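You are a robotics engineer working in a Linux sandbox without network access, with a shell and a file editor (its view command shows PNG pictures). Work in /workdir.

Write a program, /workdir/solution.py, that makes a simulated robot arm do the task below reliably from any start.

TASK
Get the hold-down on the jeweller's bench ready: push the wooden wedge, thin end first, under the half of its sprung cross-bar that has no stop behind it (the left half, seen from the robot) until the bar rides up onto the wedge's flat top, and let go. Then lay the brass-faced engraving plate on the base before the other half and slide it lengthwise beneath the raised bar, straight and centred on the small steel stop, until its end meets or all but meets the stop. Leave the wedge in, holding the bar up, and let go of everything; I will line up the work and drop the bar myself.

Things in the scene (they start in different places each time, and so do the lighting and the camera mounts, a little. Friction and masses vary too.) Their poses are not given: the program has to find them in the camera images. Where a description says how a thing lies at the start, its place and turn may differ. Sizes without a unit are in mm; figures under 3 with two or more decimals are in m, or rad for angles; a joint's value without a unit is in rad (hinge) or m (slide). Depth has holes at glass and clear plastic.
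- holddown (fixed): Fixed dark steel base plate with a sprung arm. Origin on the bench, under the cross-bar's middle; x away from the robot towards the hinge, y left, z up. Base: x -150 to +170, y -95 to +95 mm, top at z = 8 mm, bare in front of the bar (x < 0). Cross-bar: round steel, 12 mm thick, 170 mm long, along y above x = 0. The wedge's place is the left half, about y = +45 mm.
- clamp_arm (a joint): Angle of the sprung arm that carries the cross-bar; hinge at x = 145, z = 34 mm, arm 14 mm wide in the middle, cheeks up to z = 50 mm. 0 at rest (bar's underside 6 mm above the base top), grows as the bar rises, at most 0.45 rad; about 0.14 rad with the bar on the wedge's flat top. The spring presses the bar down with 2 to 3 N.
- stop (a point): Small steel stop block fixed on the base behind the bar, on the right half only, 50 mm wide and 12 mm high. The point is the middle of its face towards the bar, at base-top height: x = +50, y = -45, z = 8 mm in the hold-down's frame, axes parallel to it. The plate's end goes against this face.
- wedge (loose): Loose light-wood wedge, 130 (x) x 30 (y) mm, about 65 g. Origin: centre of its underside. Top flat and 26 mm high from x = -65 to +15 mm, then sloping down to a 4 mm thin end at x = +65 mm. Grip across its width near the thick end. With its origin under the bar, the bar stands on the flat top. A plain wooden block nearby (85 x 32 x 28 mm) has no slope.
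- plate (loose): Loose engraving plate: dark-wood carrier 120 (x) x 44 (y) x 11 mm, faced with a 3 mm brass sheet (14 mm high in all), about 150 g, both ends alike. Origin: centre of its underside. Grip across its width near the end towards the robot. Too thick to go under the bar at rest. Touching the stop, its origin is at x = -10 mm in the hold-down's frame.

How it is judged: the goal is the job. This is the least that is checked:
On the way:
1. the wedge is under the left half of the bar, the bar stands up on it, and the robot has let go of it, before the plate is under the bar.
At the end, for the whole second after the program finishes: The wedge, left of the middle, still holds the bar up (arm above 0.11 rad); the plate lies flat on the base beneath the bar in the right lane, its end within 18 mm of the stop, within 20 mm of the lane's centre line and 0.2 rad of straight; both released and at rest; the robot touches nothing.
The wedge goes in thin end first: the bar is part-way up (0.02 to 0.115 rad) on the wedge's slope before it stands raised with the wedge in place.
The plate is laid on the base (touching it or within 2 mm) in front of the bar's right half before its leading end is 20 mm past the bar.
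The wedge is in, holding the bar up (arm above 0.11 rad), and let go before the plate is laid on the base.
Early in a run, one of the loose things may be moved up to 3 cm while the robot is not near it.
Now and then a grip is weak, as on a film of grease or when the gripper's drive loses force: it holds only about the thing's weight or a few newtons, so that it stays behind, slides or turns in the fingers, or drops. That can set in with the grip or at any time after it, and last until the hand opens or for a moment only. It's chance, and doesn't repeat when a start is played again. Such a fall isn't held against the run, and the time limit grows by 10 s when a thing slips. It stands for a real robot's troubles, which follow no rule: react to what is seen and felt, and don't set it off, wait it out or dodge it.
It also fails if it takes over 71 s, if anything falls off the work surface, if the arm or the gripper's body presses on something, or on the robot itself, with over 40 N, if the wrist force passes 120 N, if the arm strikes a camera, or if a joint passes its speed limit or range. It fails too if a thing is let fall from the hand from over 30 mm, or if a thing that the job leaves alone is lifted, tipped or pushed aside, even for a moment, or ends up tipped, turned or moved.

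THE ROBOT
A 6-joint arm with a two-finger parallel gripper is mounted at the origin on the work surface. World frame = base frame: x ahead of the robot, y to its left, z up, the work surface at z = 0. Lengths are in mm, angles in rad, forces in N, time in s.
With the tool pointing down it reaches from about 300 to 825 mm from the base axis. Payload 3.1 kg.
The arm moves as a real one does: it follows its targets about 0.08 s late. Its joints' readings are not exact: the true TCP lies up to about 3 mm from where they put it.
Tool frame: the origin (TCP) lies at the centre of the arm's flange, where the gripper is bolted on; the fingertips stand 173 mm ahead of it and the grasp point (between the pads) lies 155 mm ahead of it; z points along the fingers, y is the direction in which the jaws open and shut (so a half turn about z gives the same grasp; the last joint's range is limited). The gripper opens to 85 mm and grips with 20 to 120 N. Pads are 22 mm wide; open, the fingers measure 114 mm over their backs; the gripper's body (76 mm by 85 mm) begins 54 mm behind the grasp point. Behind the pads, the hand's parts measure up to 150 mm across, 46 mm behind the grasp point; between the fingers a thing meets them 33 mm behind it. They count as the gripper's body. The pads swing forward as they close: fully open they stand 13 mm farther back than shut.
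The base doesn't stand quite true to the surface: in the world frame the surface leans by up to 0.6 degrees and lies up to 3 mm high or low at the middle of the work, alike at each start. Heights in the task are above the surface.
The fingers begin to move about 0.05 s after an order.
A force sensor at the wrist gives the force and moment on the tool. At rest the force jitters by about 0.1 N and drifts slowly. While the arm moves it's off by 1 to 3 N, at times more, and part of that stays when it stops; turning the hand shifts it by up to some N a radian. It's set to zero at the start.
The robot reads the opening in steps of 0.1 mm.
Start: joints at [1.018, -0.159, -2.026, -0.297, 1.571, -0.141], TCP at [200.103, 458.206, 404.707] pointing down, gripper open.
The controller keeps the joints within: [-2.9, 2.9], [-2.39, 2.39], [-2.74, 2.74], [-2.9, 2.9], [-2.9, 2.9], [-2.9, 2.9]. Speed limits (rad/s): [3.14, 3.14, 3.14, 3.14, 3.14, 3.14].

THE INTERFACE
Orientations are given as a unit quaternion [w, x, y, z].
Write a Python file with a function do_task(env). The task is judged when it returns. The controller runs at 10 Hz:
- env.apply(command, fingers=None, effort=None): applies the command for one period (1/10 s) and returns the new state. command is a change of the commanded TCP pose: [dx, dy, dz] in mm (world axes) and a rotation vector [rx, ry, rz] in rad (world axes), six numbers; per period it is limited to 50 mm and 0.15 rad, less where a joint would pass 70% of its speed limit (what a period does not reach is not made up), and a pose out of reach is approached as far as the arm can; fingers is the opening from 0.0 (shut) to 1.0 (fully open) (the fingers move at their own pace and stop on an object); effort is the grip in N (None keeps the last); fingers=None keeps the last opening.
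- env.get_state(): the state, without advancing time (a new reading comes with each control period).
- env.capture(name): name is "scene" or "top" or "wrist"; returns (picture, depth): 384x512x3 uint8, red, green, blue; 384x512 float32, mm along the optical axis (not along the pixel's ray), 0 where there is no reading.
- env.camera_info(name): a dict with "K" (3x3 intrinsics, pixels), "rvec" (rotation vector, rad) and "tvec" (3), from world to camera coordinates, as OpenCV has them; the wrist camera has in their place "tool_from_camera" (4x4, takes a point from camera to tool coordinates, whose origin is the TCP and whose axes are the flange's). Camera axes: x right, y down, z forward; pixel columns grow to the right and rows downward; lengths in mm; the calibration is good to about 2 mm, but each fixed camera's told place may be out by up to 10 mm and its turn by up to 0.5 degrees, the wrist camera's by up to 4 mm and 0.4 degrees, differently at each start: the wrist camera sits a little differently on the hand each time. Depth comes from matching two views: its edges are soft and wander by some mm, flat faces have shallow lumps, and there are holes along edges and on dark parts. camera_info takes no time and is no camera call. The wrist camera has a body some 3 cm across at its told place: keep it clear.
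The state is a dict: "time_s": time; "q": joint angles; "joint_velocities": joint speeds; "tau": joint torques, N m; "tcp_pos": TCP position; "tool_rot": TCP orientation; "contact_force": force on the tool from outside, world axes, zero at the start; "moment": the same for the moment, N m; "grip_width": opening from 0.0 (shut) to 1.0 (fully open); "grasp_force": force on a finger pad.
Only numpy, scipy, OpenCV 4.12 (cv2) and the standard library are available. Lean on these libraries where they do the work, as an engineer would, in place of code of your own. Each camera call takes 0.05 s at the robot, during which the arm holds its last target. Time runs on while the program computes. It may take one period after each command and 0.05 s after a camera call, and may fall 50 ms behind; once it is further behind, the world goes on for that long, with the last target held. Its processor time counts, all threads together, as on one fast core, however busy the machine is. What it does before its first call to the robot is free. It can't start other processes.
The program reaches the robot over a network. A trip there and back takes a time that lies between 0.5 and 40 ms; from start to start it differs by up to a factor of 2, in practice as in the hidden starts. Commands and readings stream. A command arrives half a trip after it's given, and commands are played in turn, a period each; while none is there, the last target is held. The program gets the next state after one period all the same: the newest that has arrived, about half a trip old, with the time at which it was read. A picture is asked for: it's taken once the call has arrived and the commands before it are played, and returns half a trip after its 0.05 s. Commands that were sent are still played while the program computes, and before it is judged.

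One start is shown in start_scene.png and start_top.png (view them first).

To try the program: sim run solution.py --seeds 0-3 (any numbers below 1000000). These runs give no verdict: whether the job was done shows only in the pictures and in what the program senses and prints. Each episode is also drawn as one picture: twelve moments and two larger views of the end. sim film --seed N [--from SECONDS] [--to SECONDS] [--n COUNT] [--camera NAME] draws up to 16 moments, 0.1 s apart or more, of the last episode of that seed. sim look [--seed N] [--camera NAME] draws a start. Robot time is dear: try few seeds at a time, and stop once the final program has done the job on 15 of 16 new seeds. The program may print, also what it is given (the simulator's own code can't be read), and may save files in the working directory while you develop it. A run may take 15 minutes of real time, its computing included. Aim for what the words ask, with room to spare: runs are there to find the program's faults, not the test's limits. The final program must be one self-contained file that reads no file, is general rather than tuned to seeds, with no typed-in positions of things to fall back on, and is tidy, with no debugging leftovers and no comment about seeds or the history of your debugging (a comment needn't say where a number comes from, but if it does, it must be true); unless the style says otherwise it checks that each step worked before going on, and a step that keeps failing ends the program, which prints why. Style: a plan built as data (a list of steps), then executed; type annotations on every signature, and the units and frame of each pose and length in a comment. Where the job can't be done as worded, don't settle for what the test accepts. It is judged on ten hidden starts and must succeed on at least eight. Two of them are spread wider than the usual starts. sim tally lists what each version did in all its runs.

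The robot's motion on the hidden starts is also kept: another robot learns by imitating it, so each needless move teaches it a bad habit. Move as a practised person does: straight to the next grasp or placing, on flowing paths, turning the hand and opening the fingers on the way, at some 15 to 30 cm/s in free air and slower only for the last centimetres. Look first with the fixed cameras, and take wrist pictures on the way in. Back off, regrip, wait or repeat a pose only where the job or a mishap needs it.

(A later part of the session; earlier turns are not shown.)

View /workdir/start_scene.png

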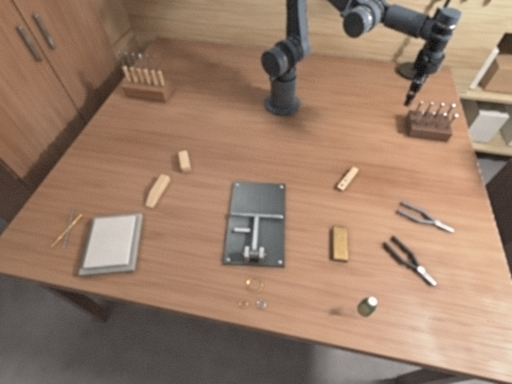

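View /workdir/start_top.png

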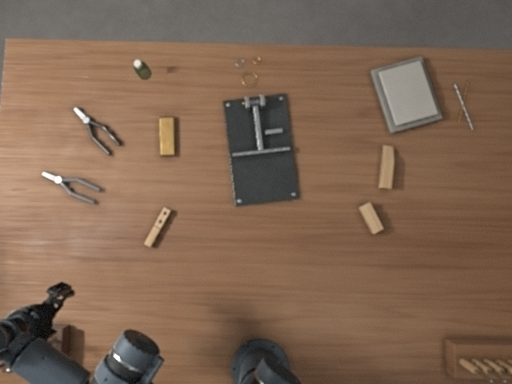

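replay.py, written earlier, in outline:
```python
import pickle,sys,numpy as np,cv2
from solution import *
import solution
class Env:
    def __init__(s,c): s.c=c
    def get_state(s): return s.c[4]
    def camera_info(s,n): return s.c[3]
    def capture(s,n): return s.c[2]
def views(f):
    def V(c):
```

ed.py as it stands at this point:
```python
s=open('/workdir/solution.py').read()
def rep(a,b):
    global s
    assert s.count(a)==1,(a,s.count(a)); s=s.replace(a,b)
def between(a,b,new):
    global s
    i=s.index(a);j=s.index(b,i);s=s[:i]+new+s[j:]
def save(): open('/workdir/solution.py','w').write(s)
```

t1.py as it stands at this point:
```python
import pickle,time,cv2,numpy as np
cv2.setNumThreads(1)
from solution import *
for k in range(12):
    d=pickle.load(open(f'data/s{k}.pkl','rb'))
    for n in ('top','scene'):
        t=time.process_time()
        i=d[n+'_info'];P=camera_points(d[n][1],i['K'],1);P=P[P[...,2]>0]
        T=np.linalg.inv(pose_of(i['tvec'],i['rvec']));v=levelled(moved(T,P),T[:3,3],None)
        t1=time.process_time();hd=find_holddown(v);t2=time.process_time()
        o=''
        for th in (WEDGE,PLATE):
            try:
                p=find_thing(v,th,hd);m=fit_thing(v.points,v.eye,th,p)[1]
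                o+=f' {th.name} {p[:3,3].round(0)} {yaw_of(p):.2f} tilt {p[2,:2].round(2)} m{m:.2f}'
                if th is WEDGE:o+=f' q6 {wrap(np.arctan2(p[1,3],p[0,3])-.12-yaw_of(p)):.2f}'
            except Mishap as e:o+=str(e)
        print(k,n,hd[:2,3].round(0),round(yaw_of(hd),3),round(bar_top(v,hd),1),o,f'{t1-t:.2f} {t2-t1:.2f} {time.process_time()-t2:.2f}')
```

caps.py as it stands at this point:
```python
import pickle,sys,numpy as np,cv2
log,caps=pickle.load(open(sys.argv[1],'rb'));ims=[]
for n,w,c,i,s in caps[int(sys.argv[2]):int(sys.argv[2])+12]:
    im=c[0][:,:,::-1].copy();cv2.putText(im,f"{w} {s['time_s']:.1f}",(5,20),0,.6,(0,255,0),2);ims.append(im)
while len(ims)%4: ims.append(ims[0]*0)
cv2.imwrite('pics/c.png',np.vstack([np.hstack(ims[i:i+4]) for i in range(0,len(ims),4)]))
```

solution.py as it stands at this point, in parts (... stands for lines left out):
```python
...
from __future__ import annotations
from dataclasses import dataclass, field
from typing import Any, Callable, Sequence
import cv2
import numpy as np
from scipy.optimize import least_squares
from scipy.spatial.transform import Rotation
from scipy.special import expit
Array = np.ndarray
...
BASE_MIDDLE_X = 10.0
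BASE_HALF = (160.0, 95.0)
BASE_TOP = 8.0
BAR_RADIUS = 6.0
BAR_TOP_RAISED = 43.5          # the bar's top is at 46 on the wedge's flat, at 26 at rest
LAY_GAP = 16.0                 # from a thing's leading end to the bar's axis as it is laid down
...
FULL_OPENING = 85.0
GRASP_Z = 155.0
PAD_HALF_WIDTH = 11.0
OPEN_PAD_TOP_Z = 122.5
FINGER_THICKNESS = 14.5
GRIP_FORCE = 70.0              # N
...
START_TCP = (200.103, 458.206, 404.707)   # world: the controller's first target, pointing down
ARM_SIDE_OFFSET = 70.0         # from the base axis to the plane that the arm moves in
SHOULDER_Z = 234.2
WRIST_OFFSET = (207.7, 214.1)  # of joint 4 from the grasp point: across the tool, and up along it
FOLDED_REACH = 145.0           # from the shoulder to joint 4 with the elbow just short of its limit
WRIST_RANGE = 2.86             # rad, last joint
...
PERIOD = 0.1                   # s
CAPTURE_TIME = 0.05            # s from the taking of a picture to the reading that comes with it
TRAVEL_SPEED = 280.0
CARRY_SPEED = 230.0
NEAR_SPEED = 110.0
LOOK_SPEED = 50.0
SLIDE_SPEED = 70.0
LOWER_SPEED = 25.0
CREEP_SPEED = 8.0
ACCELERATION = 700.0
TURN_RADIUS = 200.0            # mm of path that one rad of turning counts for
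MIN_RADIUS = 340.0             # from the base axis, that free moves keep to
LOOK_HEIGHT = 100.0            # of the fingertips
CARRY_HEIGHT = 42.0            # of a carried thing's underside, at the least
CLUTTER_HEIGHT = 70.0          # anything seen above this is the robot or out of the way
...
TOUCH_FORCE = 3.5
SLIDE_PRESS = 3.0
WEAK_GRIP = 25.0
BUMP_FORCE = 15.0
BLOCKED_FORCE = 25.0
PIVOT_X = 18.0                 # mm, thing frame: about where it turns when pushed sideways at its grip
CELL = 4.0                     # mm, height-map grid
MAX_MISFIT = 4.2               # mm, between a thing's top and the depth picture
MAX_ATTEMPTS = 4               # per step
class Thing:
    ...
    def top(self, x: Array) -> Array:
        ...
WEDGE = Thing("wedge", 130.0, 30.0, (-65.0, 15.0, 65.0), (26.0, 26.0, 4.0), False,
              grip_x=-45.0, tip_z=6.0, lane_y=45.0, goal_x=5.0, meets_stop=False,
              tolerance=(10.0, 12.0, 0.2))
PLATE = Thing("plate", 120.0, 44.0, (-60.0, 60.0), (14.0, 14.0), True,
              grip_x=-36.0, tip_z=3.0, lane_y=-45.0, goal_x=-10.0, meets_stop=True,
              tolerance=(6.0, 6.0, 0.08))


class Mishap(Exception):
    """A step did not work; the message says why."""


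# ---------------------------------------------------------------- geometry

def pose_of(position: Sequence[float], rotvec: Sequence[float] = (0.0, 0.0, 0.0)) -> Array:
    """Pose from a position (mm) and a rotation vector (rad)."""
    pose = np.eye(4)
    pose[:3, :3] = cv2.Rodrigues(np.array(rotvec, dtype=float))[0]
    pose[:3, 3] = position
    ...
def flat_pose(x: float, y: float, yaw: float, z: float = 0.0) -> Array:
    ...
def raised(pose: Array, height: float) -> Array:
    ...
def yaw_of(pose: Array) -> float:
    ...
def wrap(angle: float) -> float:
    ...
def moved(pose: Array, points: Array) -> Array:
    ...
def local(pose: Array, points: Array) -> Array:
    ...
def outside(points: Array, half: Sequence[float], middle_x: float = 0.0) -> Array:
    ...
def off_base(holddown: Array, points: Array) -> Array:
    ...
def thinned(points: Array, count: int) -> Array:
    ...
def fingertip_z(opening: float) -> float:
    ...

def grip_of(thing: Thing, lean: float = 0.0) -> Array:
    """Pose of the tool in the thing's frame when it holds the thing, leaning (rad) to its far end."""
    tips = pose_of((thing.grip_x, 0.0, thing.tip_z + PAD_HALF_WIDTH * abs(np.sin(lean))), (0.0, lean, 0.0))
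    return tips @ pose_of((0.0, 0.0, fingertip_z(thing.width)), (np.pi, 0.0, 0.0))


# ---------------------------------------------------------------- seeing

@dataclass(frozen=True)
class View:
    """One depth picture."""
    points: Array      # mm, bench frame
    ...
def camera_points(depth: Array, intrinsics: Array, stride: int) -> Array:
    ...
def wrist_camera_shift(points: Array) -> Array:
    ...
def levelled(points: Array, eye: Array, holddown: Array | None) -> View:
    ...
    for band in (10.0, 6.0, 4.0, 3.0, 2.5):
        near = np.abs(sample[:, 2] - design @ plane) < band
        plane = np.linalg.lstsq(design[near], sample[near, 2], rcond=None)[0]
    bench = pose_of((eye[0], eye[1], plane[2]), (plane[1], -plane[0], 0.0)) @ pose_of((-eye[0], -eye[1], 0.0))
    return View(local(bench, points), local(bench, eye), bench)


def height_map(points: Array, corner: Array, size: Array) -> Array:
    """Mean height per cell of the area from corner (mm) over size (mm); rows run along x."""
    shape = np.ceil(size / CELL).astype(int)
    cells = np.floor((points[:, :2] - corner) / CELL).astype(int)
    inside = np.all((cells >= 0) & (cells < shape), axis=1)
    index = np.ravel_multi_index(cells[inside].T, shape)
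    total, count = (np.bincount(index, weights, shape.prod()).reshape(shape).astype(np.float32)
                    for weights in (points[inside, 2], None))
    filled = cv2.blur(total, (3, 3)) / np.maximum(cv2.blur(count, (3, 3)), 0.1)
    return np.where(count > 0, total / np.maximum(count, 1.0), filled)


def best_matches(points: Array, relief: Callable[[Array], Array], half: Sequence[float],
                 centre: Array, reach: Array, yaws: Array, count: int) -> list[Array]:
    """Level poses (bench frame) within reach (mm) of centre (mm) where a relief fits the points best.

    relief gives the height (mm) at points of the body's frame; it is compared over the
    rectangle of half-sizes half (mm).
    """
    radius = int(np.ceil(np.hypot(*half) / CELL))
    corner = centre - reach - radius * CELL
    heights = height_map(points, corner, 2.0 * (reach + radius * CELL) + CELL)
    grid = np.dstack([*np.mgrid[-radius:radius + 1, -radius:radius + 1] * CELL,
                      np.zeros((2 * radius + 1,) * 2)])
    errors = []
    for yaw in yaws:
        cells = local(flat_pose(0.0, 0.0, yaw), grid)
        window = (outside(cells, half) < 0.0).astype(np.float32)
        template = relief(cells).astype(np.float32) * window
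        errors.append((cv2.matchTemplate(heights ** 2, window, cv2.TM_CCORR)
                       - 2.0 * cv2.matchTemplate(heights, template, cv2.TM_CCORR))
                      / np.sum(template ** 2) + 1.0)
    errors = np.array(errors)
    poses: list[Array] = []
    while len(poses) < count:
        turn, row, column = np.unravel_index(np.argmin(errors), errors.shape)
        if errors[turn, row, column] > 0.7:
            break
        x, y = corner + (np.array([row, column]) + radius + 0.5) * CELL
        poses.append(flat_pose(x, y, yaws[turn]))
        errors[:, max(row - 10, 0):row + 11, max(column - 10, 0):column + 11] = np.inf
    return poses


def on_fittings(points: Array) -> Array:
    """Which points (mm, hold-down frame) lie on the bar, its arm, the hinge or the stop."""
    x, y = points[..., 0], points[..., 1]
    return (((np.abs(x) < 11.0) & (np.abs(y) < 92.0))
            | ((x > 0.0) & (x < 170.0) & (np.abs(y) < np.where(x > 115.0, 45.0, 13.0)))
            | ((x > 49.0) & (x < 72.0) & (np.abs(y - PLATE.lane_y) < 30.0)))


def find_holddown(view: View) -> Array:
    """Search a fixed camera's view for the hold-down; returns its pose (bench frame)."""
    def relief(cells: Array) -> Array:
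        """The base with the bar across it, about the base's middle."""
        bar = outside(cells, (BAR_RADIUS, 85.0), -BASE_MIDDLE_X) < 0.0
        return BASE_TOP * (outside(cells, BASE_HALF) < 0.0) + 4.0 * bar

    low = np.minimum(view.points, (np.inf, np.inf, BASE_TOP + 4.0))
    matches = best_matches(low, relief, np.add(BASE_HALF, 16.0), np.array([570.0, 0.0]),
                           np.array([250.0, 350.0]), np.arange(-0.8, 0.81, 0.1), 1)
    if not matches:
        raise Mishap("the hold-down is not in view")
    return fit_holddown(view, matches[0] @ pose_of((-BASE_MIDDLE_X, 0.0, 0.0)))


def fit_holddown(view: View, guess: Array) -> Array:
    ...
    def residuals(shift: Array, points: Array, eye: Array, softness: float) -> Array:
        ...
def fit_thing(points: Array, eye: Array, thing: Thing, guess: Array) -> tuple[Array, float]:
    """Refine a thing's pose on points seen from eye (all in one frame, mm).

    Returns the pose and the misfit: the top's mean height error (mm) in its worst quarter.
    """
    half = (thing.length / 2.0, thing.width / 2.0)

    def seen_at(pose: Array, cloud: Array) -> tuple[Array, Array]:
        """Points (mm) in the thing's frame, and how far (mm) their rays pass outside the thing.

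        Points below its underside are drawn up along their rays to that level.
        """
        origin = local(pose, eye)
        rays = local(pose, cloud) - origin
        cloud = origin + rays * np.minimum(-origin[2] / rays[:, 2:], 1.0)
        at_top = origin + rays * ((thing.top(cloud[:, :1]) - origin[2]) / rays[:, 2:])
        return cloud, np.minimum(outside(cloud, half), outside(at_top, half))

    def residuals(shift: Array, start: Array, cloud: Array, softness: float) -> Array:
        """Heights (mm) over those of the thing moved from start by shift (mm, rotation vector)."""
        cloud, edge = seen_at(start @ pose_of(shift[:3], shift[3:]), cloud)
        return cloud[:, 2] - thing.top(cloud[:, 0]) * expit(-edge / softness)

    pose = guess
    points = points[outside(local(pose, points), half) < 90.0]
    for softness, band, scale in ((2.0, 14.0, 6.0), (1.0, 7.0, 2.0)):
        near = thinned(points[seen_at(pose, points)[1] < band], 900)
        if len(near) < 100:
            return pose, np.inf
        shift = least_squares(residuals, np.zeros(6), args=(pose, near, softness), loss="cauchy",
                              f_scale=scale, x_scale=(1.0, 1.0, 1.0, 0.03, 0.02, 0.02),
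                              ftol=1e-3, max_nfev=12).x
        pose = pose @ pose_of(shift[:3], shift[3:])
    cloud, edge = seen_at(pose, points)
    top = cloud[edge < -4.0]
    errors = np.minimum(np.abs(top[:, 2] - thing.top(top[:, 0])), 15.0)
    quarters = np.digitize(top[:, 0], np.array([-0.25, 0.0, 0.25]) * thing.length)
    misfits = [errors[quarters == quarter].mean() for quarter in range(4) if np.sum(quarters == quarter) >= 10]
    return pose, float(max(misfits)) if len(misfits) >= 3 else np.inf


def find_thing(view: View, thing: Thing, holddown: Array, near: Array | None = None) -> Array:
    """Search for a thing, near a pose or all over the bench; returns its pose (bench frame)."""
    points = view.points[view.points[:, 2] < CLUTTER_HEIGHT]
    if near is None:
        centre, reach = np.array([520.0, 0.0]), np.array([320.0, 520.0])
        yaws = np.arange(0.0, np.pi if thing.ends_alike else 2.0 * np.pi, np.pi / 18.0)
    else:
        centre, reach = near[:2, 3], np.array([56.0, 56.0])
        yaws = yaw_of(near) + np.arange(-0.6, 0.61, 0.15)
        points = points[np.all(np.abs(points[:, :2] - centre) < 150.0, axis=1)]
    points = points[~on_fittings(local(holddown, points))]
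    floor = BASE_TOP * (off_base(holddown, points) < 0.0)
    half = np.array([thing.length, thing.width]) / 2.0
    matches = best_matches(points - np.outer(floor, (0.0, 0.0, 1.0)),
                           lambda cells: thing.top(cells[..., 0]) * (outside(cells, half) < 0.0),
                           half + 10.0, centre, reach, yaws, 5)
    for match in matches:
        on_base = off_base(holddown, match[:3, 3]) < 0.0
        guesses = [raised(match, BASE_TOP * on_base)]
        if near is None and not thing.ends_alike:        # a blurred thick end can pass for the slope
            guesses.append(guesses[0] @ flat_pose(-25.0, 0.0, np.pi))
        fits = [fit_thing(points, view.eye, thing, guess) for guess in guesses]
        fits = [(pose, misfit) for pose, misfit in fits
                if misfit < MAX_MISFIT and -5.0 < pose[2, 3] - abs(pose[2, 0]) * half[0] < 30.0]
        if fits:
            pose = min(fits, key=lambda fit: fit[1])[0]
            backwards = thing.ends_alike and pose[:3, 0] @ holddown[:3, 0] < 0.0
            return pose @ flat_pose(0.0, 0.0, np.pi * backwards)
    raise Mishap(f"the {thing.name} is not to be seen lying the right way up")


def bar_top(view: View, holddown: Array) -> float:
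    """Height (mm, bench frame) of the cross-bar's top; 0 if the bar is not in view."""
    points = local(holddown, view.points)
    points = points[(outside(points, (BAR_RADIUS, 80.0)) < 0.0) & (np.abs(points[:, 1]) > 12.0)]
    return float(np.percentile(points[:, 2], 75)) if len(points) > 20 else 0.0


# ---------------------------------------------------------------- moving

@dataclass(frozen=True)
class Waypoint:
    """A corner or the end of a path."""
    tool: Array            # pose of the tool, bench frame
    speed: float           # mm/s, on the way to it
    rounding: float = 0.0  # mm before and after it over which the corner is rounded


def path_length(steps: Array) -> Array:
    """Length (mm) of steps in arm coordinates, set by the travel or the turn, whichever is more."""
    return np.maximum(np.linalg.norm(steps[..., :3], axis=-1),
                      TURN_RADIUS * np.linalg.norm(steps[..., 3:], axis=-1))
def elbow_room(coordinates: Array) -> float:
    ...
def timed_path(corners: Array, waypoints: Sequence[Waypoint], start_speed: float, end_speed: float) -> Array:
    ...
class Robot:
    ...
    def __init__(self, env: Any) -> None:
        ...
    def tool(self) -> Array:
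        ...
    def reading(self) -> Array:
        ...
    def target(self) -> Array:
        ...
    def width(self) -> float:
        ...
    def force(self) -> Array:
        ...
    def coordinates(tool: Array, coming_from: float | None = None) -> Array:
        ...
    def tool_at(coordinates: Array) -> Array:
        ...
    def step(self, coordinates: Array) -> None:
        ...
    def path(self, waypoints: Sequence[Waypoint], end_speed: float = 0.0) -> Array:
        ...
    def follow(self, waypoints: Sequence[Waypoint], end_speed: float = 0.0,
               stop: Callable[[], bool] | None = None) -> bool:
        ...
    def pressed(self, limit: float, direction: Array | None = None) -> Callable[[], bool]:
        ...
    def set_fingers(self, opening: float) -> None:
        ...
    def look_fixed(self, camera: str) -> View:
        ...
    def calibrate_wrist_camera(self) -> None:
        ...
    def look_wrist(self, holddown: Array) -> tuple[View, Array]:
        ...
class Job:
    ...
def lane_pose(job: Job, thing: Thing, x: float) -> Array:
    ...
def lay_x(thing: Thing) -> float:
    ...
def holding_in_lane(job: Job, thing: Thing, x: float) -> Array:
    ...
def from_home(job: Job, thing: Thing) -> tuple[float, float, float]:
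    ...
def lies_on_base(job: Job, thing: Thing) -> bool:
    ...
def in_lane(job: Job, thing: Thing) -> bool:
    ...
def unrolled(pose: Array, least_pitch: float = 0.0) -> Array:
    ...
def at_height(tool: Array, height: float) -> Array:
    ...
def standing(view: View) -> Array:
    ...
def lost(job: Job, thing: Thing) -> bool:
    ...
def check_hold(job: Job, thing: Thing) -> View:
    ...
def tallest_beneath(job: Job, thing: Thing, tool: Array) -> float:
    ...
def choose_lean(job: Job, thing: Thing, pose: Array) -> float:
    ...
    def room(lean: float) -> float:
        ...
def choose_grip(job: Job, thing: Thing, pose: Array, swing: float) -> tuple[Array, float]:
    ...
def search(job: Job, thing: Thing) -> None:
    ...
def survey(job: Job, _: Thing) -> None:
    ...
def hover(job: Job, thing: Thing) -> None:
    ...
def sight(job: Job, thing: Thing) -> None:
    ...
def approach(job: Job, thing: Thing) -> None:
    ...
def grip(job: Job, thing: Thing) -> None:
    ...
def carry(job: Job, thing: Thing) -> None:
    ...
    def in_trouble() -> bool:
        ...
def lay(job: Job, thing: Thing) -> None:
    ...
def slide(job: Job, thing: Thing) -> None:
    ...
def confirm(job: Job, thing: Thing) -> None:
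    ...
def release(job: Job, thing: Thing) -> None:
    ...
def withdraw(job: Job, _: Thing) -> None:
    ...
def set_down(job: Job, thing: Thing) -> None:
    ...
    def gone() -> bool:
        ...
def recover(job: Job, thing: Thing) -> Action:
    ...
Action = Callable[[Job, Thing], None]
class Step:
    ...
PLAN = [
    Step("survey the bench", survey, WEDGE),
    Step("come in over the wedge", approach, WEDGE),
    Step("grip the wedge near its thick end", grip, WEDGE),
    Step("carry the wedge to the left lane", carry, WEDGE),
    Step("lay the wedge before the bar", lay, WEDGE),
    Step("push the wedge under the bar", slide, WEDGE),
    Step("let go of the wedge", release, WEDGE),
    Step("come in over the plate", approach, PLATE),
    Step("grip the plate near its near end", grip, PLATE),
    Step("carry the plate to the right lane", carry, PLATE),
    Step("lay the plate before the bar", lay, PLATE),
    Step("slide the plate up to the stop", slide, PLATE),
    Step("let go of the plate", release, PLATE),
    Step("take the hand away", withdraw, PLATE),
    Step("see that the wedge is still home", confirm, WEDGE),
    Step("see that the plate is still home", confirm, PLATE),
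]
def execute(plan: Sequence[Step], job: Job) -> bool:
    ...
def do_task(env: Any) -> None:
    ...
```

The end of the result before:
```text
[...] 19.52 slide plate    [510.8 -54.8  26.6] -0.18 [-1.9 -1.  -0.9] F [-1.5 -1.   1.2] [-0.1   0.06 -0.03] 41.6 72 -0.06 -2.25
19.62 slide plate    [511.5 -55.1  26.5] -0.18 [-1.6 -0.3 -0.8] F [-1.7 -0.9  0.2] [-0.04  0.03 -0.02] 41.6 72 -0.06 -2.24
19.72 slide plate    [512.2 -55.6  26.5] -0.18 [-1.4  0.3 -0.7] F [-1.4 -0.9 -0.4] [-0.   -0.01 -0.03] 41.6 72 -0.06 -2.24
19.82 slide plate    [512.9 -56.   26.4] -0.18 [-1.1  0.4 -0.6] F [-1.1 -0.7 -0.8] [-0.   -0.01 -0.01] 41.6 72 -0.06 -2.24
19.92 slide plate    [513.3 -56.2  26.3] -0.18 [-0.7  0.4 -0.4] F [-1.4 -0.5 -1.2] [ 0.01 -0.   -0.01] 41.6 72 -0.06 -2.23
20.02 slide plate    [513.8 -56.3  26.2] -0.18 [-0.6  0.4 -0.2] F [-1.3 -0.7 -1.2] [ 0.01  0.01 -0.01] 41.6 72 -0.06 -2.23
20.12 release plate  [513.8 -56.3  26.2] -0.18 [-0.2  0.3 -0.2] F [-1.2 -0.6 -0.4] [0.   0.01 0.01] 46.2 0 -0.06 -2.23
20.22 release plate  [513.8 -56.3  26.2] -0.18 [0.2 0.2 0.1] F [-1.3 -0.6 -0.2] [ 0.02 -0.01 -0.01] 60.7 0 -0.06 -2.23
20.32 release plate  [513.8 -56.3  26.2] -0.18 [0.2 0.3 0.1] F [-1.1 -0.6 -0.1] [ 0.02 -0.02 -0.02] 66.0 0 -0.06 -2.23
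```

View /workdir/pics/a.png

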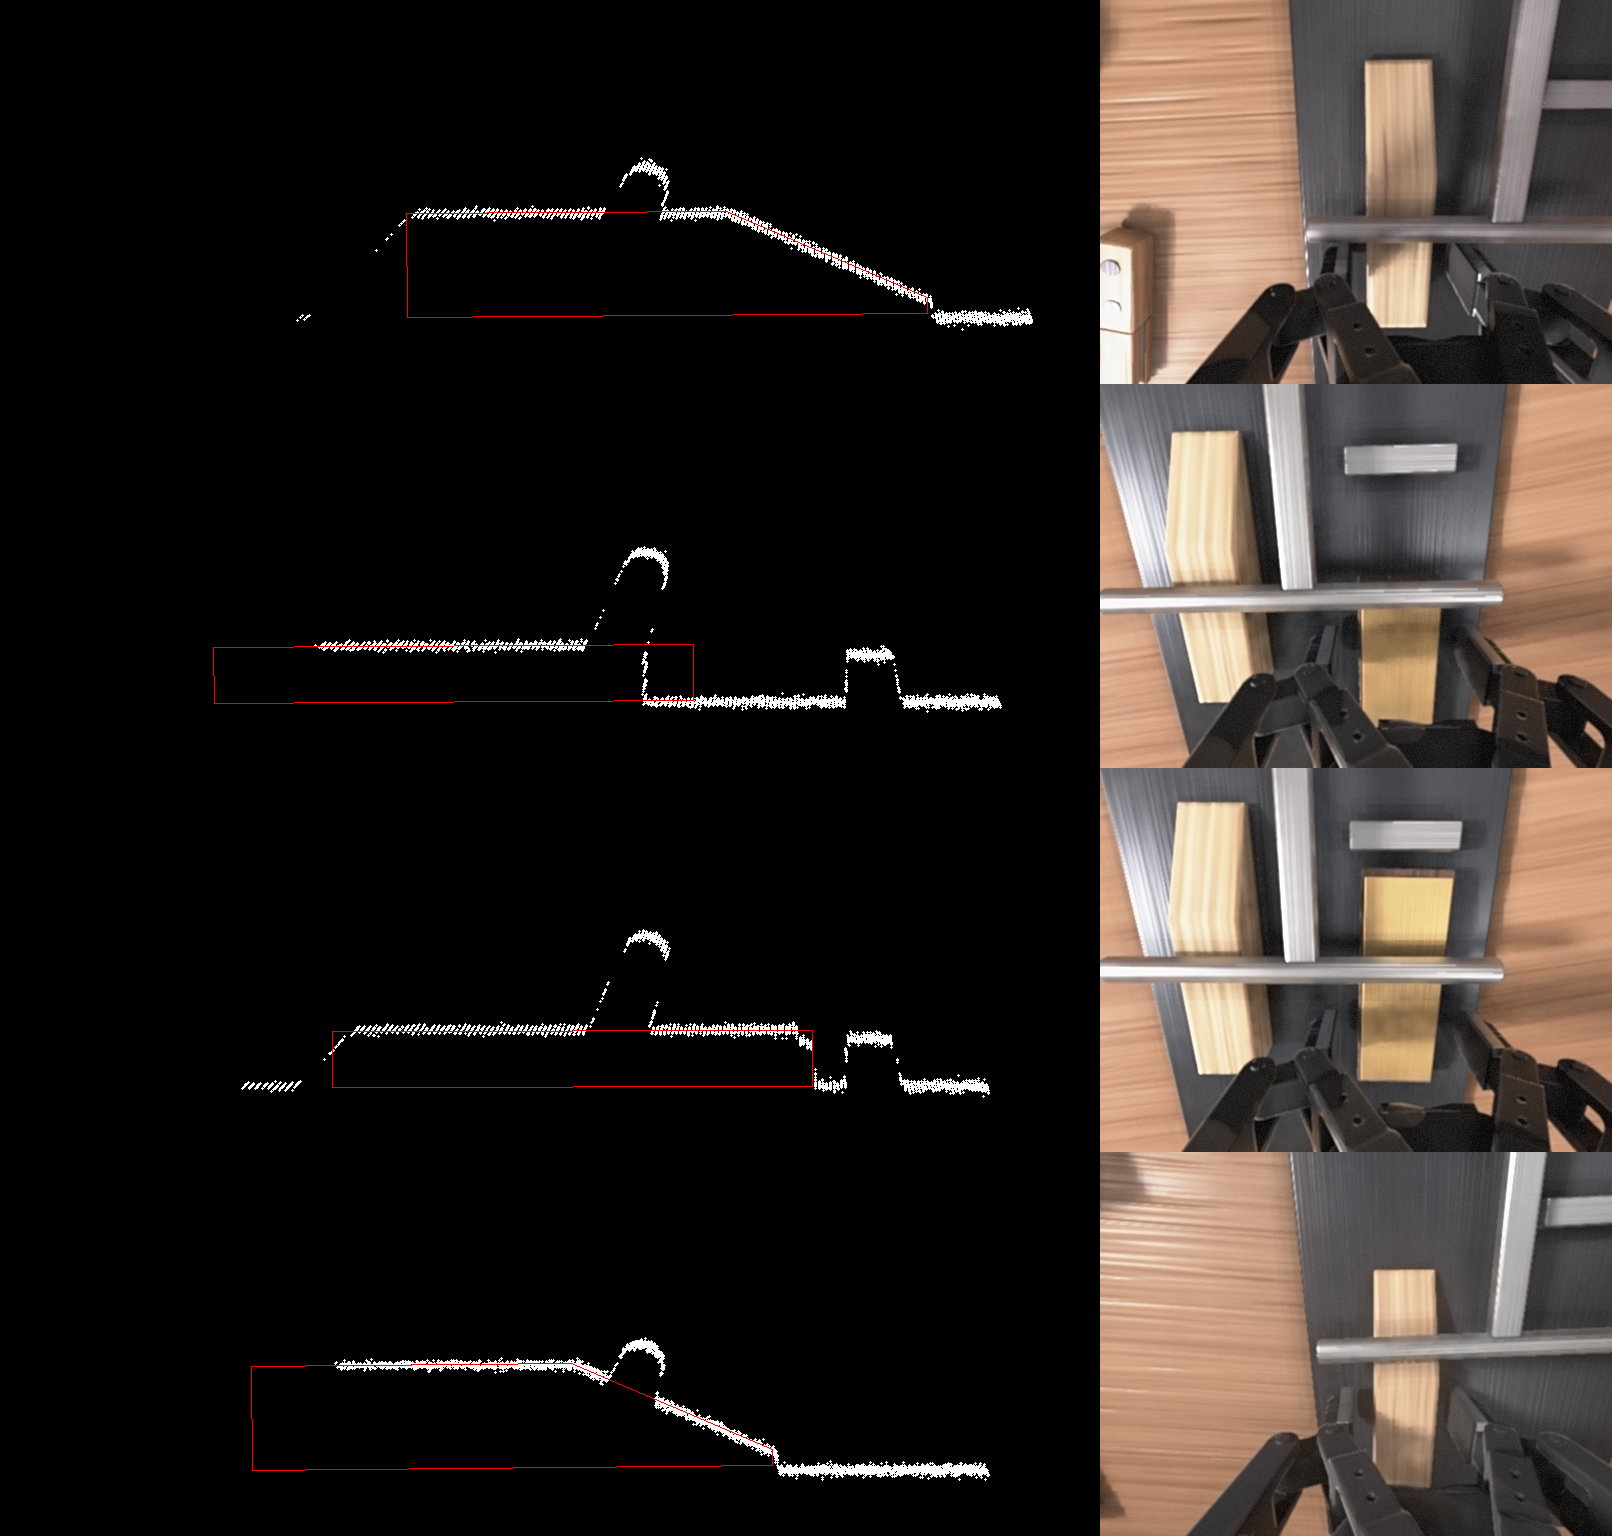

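```bash
cd /workdir; cat > bench.py <<'E'
import glob,time,sys
from replay import *
cv2.setNumThreads(1)
rng=np.random.default_rng(0);bad=0;n=0;T=[];SP=[]
for f in sorted(glob.glob('logs/*.pkl')):
    try: hd,vs=views(f)
    except Exception as e: continue
    for c,v,tool in vs:
        if c[1].split()[0] not in('release','approach','confirm'): continue
        th=WEDGE if 'wedge' in c[1] else PLATE
        pr=tool@np.linalg.inv(grip_of(th))
        if c[1]=='confirm wedge': pr=hd@pose_of((0,45,8))
        R=[]
        for k in range(6):
            t=time.process_time()
            try: p=find_thing(v,th,hd,pr@flat_pose(*rng.uniform(-8,8,2),rng.uniform(-.08,.08)));R.append([*p[:3,3],yaw_of(p),p[2,0]])
            except Mishap: R.append([np.nan]*5)
            T.append(time.process_time()-t)
        R=np.array(R);sp=np.ptp(R,axis=0);n+=1;SP.append(sp)
        if not (sp[:2].max()<3.5 and sp[2]<1.2): bad+=1;print(f,c[1],round(c[4]['time_s'],1),sp,np.isnan(R[:,0]).sum())
print(bad,n,'time',np.mean(T),np.max(T),np.nanmean(SP,0)*[1,1,1,100,100])
E
export OMP_NUM_THREADS=1 OPENBLAS_NUM_THREADS=1; python3 bench.py
python3 - <<'E'
from ed import *
between("def height_map","def best_matches",'''def height_map(points: Array, corner: Array, size: Array) -> tuple[Array, Array]:
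    """Mean height (mm) per cell from corner (mm) over size (mm), and 1 where it is known; rows run along x."""
    shape = np.ceil(size / CELL).astype(int)
    cells = np.floor((points[:, :2] - corner) / CELL).astype(int)
    inside = np.all((cells >= 0) & (cells < shape), axis=1)
    index = np.ravel_multi_index(cells[inside].T, shape)
    total, count = (np.bincount(index, weights, shape.prod()).reshape(shape).astype(np.float32)
                    for weights in (points[inside, 2], None))
    return total / np.maximum(count, 1.0), np.minimum(count, 1.0)


''')
rep("    heights = height_map(","    heights, known = height_map(")
between("        errors.append((cv2.matchT","    errors = np.array(errors)",'''        seen = cv2.matchTemplate(known, template ** 2, cv2.TM_CCORR)
        squares = (cv2.matchTemplate(heights ** 2, window, cv2.TM_CCORR)
                   - 2.0 * cv2.matchTemplate(heights, template, cv2.TM_CCORR) + seen)
        unseen = 1.0 - seen / np.sum(template ** 2)
        errors.append(np.where(unseen < 0.7, squares / np.maximum(seen, 1.0) + 0.1 * unseen, np.inf))
''')
between("def on_fittings","def find_holddown",'''def bar_top(view: View, holddown: Array) -> float:
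    """Height (mm, bench frame) of the cross-bar's top; 0 if the bar is not in view."""
    points = local(holddown, view.points)
    points = points[(outside(points, (BAR_RADIUS, 80.0)) < 0.0) & (np.abs(points[:, 1]) > 12.0)]
    return float(np.percentile(points[:, 2], 85)) if len(points) > 20 else 0.0


def on_fittings(points: Array, bar_height: float) -> Array:
    """Which points (mm, hold-down frame) lie on the bar (its top at bar_height), its arm, the hinge or the stop."""
    x, y, z = points.T
    return (((np.abs(x) < 11.0) & (np.abs(y) < 92.0) & (np.abs(z - bar_height + 5.0) < 8.0))
            | ((x > 0.0) & (x < 170.0) & (np.abs(y) < np.where(x > 115.0, 45.0, 13.0)))
            | ((x > 49.0) & (x < 72.0) & (np.abs(y - PLATE.lane_y) < 30.0)))


''')
import ed
i=ed.s.rindex("def bar_top");j=ed.s.index("# -----------",i);ed.s=ed.s[:i]+ed.s[j:]
rep("on_fittings(local(holddown, points))","on_fittings(local(holddown, points), bar_top(view, holddown))")
save()
E
python3 bench.py; python3 t1.py | cut -c1-180
```

```text
logs/507_47.pkl approach plate 13.1 [nan nan nan nan nan] 3
logs/537_48.pkl release wedge 10.8 [15.09  0.81  2.54  0.01  0.09] 0
logs/537_48.pkl release wedge 11.0 [8.2  1.03 1.54 0.02 0.05] 0
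logs/541_40.pkl release wedge 9.3 [4.26 0.47 0.42 0.01 0.03] 0
logs/541_40.pkl release wedge 9.3 [3.99 0.7  0.51 0.01 0.03] 0
logs/561_-19.pkl release plate 17.1 [20.86  4.25  0.1   0.01  0.  ] 0
logs/561_-19.pkl release plate 17.1 [16.29  3.44  0.11  0.01  0.  ] 0
7 119 time 0.029387628789915986 0.06099716700000002 [0.9  0.33 0.14 0.7  0.49]
logs/507_47.pkl approach plate 13.1 [nan nan nan nan nan] 3
logs/537_48.pkl release wedge 10.8 [6.45 0.71 1.49 0.02 0.04] 0
logs/537_48.pkl release wedge 11.0 [14.22  0.47  2.19  0.01  0.08] 0
logs/541_124.pkl release wedge 7.7 [8.29 1.65 0.87 0.02 0.06] 0
logs/541_40.pkl release wedge 9.3 [5.   0.48 0.68 0.01 0.03] 0
logs/541_40.pkl release wedge 9.3 [4.47 0.7  0.49 0.02 0.03] 0
6 119 time 0.03278745038795512 0.058318067000000084 [0.64 0.28 0.15 0.71 0.54]
0 top [552.  67.] -0.201 25.4  wedge [620. 278.   0.] -0.90 tilt [-0.    0.14] m2.12 q6 1.20 plate [ 549. -198.   -0.] -0.13 tilt [ 0.02 -0.03] m2.26 0.02 0.09 0.25
0 scene [540.  70.] -0.198 24.5  wedge [607. 280.   0.] -0.90 tilt [-0.   -0.08] m1.75 q6 1.21 plate [ 539. -196.   -0.] -0.12 tilt [ 0.02 -0.01] m2.11 0.01 0.08 0.22
1 top [552.  48.] -0.165 25.3  wedge [ 440. -336.    1.] 2.38 tilt [-0.02  0.06] m2.53 q6 3.13 plate [417. 321.   0.] 0.03 tilt [0.   0.01] m2.68 0.01 0.08 0.24
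1 scene [554.  49.] -0.166 23.5  wedge [ 448. -339.    0.] 2.35 tilt [0.01 0.17] m3.54 q6 -3.12 plate [417. 323.  -1.] 0.02 tilt [-0.    0.01] m1.71 0.01 0.08 0.33
2 top [572. -15.] -0.163 25.1  wedge [ 466. -193.   -0.] 0.75 tilt [-0.01 -0.05] m2.50 q6 -1.26 plate [575. 192.  -0.] -0.75 tilt [-0.02 -0.02] m2.26 0.01 0.08 0.24
2 scene [560.  -5.] -0.165 24.1  wedge [ 452. -184.    1.] 0.76 tilt [-0.01  0.03] m1.70 q6 -1.27 plate [564. 200.  -0.] -0.76 tilt [ 0.   -0.04] m1.58 0.01 0.08 0.22
3 top [508.  46.] 0.03 25.4  wedge [586. 336.   1.] 1.24 tilt [-0.01  0.01] m2.36 q6 -0.84 plate [452. 351.  -0.] -0.02 tilt [-0.01  0.03] m2.25 0.01 0.09 0.24
3 scene [509.  54.] 0.036 23.9  wedge [584. 344.   1.] 1.22 tilt [0.   0.09] m2.31 q6 -0.81 plate [449. 360.   0.] 0.00 tilt [ 0.02 -0.02] m2.45 0.01 0.08 0.22
4 top [536. 140.] 0.177 26.0  wedge [315. 324.  -0.] 1.86 tilt [ 0.01 -0.05] m1.90 q6 -1.18 plate [549. 377.  -1.] -0.05 tilt [-0.01  0.01] m2.42 0.01 0.08 0.23
4 scene [547. 128.] 0.179 24.5  wedge [326. 312.   1.] 1.86 tilt [0.02 0.11] m1.82 q6 -1.22 plate [558. 365.   1.] -0.09 tilt [0.02 0.04] m1.90 0.01 0.08 0.21
5 top [536.  46.] -0.039 24.6  wedge [ 403. -216.    1.] -0.28 tilt [-0.01 -0.07] m1.95 q6 -0.33 plate [ 629. -182.    0.] 0.26 tilt [-0.   -0.05] m2.15 0.01 0.08 0.24
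5 scene [545.  53.] -0.05 24.2  wedge [ 413. -210.    0.] -0.27 tilt [ 0.02 -0.08] m2.08 q6 -0.32 plate [ 638. -176.   -0.] 0.24 tilt [ 0. -0.] m1.79 0.01 0.07 0.21
6 top [576. 103.] -0.085 25.9  wedge [ 629. -297.    1.] -2.25 tilt [-0.01  0.07] m2.83 q6 1.69 plate [ 473. -322.   -0.] -0.41 tilt [ 0.01 -0.01] m2.14 0.01 0.07 0.20
6 scene [578. 101.] -0.083 24.2  wedge [ 636. -299.    0.] -2.24 tilt [ 0.   -0.02] m1.95 q6 1.69 plate [ 482. -327.   -0.] -0.39 tilt [ 0.   -0.04] m1.81 0.01 0.07 0.21
7 top [508.  47.] -0.093 25.0  wedge [460. 230.   1.] -0.72 tilt [0.   0.07] m2.57 q6 1.07 plate [539. 351.   0.] -0.13 tilt [ 0.   -0.01] m2.20 0.01 0.08 0.22
7 scene [502.  57.] -0.116 24.3  wedge [454. 240.   0.] -0.72 tilt [-0.01 -0.08] m2.18 q6 1.09 plate [540. 360.  -1.] -0.12 tilt [0.01 0.01] m1.63 0.01 0.08 0.22
8 top [558.  32.] 0.112 25.5  wedge [540. 222.   1.] -2.62 tilt [ 0.01 -0.08] m2.28 q6 2.90 plate [487. 391.  -0.] -0.41 tilt [0.02 0.03] m2.31 0.01 0.08 0.21
8 scene [568.  37.] 0.115 25.3  wedge [548. 225.   1.] -2.65 tilt [ 0.  -0.1] m1.44 q6 2.92 plate [495. 395.  -1.] -0.39 tilt [-0. -0.] m1.64 0.01 0.08 0.21
9 top [455. -74.] -0.18 24.8  wedge [576. 170.   1.] 2.12 tilt [-0.01 -0.07] m2.85 q6 -1.95 plate [ 406. -364.    0.] 0.00 tilt [ 0.   -0.02] m2.16 0.01 0.08 0.21
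9 scene [459. -79.] -0.177 24.7  wedge [578. 167.   1.] 2.06 tilt [0.02 0.11] m1.60 q6 -1.90 plate [ 411. -370.    1.] 0.04 tilt [0.01 0.07] m2.19 0.01 0.08 0.22
10 top [542. -40.] -0.144 25.3  wedge [580. 206.   1.] -2.08 tilt [-0.  0.] m2.52 q6 2.31 plate [361. 238.  -0.] -0.02 tilt [-0.01 -0.03] m2.08 0.01 0.08 0.21
10 scene [547. -28.] -0.153 23.8  wedge [586. 216.   0.] -2.08 tilt [-0.01 -0.09] m2.25 q6 2.32 plate [368. 248.   0.] 0.01 tilt [ 0.01 -0.01] m1.93 0.01 0.08 0.22
11 top [553.  46.] 0.108 25.2  wedge [ 550. -158.    1.] -1.84 tilt [-0.02  0.06] m2.48 q6 1.45 plate [ 349. -315.    0.] -0.37 tilt [-0.02 -0.07] m2.06 0.01 0.08 0.22
11 scene [539.  50.] 0.117 23.5  wedge [ 535. -154.    1.] -1.83 tilt [-0.   -0.11] m1.68 q6 1.43 plate [ 336. -309.   -0.] -0.38 tilt [0.02 0.02] m2.56 0.01 0.08 0.22
```

```bash
cd /workdir; export OMP_NUM_THREADS=1 OPENBLAS_NUM_THREADS=1; cp solution.py keep.py
sed -i 's/ftol=1e-3, max_nfev=12).x/ftol=1e-4, max_nfev=30).x/' solution.py; python3 bench.py; cp keep.py solution.py
sed -i 's/((2.0, 14.0, 6.0), (1.0, 7.0, 2.0))/((2.0, 14.0, 3.0), (1.0, 7.0, 1.5), (1.0, 7.0, 1.0))/' solution.py; python3 bench.py; cp keep.py solution.py
sed -i 's/((2.0, 14.0, 6.0), (1.0, 7.0, 2.0))/((1.5, 14.0, 4.0), (0.7, 7.0, 1.5))/;s/ftol=1e-3, max_nfev=12).x/ftol=3e-4, max_nfev=20).x/' solution.py; python3 bench.py; cp keep.py solution.py
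```

```text
logs/507_47.pkl approach plate 13.1 [nan nan nan nan nan] 3
logs/537_48.pkl release wedge 10.8 [nan nan nan nan nan] 1
logs/537_48.pkl release wedge 11.0 [15.37  1.25  2.44  0.02  0.1 ] 0
logs/541_124.pkl release wedge 7.7 [nan nan nan nan nan] 3
logs/541_124.pkl release wedge 7.7 [nan nan nan nan nan] 4
logs/541_40.pkl release wedge 9.3 [18.15  1.51  1.2   0.02  0.13] 0
logs/541_40.pkl release wedge 9.3 [nan nan nan nan nan] 1
7 119 time 0.04004484859243694 0.16868064500000024 [0.61 0.27 0.14 0.75 0.53]
logs/507_47.pkl approach plate 13.1 [nan nan nan nan nan] 3
logs/537_48.pkl release wedge 10.8 [4.28 0.63 0.91 0.01 0.03] 0
logs/537_48.pkl release wedge 11.0 [9.56 0.83 1.86 0.02 0.05] 0
3 119 time 0.03728170214985991 0.054527380999999764 [0.54 0.35 0.13 0.74 0.34]
logs/507_47.pkl approach plate 13.1 [nan nan nan nan nan] 3
1 119 time 0.0371080835602241 0.06614744400000028 [0.32 0.32 0.1  0.83 0.27]
```

```bash
cd /workdir; export OMP_NUM_THREADS=1 OPENBLAS_NUM_THREADS=1
sed -i 's/((2.0, 14.0, 6.0), (1.0, 7.0, 2.0))/((1.5, 14.0, 4.0), (0.7, 7.0, 1.5))/;s/ftol=1e-3, max_nfev=12).x/ftol=3e-4, max_nfev=16).x/' solution.py; python3 bench.py; python3 t1.py | cut -c1-180 | awk '{print}' | sed 's/tilt \[[^]]*\]//g'; python3 caps.py logs/507_47.pkl 6
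```

View /workdir/pics/c.png

```text
logs/507_47.pkl approach plate 13.1 [nan nan nan nan nan] 3
logs/537_48.pkl release wedge 11.0 [9.15 0.99 1.95 0.01 0.05] 0
2 119 time 0.03625781558123247 0.052315160000000915 [0.39 0.33 0.11 0.85 0.3 ]
0 top [552.  67.] -0.201 25.4  wedge [620. 278.   0.] -0.90  m2.14 q6 1.20 plate [ 549. -198.   -0.] -0.14  m2.29 0.02 0.09 0.27
0 scene [540.  70.] -0.198 24.5  wedge [607. 280.   0.] -0.90  m1.72 q6 1.21 plate [ 539. -196.   -0.] -0.12  m2.16 0.01 0.09 0.26
1 top [552.  48.] -0.165 25.3  wedge [ 441. -337.    1.] 2.38  m2.55 q6 3.13 plate [416. 322.   0.] 0.02  m2.59 0.01 0.08 0.26
1 scene [554.  49.] -0.166 23.5  wedge [ 448. -338.    1.] 2.36  m3.33 q6 -3.13 plate [417. 323.  -1.] 0.02  m1.75 0.01 0.08 0.34
2 top [572. -15.] -0.163 25.1  wedge [ 466. -193.   -0.] 0.75  m2.52 q6 -1.26 plate [575. 191.  -0.] -0.75  m2.33 0.02 0.08 0.27
2 scene [560.  -5.] -0.165 24.1  wedge [ 452. -184.    1.] 0.77  m1.73 q6 -1.28 plate [564. 200.  -0.] -0.76  m1.61 0.01 0.09 0.27
3 top [508.  46.] 0.03 25.4  wedge [586. 336.   1.] 1.25  m2.22 q6 -0.85 plate [452. 351.  -0.] -0.02  m2.22 0.02 0.09 0.28
3 scene [509.  54.] 0.036 23.9  wedge [584. 344.   1.] 1.23  m2.34 q6 -0.82 plate [449. 360.   1.] -0.01  m2.48 0.01 0.09 0.24
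4 top [536. 140.] 0.177 26.0  wedge [315. 324.  -0.] 1.85  m1.91 q6 -1.17 plate [549. 377.  -0.] -0.06  m2.22 0.02 0.09 0.27
4 scene [547. 128.] 0.179 24.5  wedge [327. 312.   0.] 1.86  m1.79 q6 -1.22 plate [558. 365.   1.] -0.09  m1.87 0.02 0.09 0.25
5 top [536.  46.] -0.039 24.6  wedge [ 403. -216.    1.] -0.29  m1.97 q6 -0.33 plate [ 629. -182.    1.] 0.26  m2.21 0.02 0.09 0.25
5 scene [545.  53.] -0.05 24.2  wedge [ 412. -209.    0.] -0.27  m2.06 q6 -0.32 plate [ 638. -176.   -0.] 0.24  m1.78 0.01 0.08 0.24
6 top [576. 103.] -0.085 25.9  wedge [ 629. -297.    1.] -2.25  m2.81 q6 1.69 plate [ 472. -322.    0.] -0.42  m2.17 0.01 0.08 0.24
6 scene [578. 101.] -0.083 24.2  wedge [ 636. -299.   -0.] -2.25  m1.83 q6 1.69 plate [ 482. -327.   -0.] -0.38  m1.76 0.02 0.08 0.25
7 top [508.  47.] -0.093 25.0  wedge [459. 230.   1.] -0.73  m2.52 q6 1.07 plate [540. 351.   0.] -0.13  m2.27 0.02 0.09 0.23
7 scene [502.  57.] -0.116 24.3  wedge [454. 240.   0.] -0.72  m2.18 q6 1.09 plate [541. 360.  -1.] -0.13  m1.49 0.01 0.08 0.25
8 top [558.  32.] 0.112 25.5  wedge [540. 222.   1.] -2.62  m2.31 q6 2.89 plate [487. 390.   0.] -0.41  m2.26 0.01 0.09 0.26
8 scene [568.  37.] 0.115 25.3  wedge [549. 226.   0.] -2.65  m1.40 q6 2.92 plate [495. 395.  -0.] -0.39  m1.68 0.01 0.08 0.25
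9 top [455. -74.] -0.18 24.8  wedge [576. 170.   1.] 2.12  m2.87 q6 -1.95 plate [ 406. -364.    0.] -0.01  m2.27 0.01 0.09 0.23
9 scene [459. -79.] -0.177 24.7  wedge [578. 167.   1.] 2.07  m1.60 q6 -1.91 plate [ 411. -370.    1.] 0.03  m2.25 0.01 0.08 0.24
10 top [542. -40.] -0.144 25.3  wedge [580. 207.   1.] -2.08  m2.43 q6 2.31 plate [361. 238.   0.] -0.01  m2.13 0.01 0.08 0.25
10 scene [547. -28.] -0.153 23.8  wedge [586. 216.   0.] -2.09  m2.39 q6 2.32 plate [368. 247.   1.] 0.01  m2.00 0.01 0.08 0.23
11 top [553.  46.] 0.108 25.2  wedge [ 550. -157.    1.] -1.85  m2.55 q6 1.45 plate [ 349. -315.    0.] -0.37  m2.07 0.01 0.08 0.24
11 scene [539.  50.] 0.117 23.5  wedge [ 536. -154.    1.] -1.83  m1.54 q6 1.43 plate [ 337. -310.   -0.] -0.37  m2.66 0.01 0.08 0.23
```

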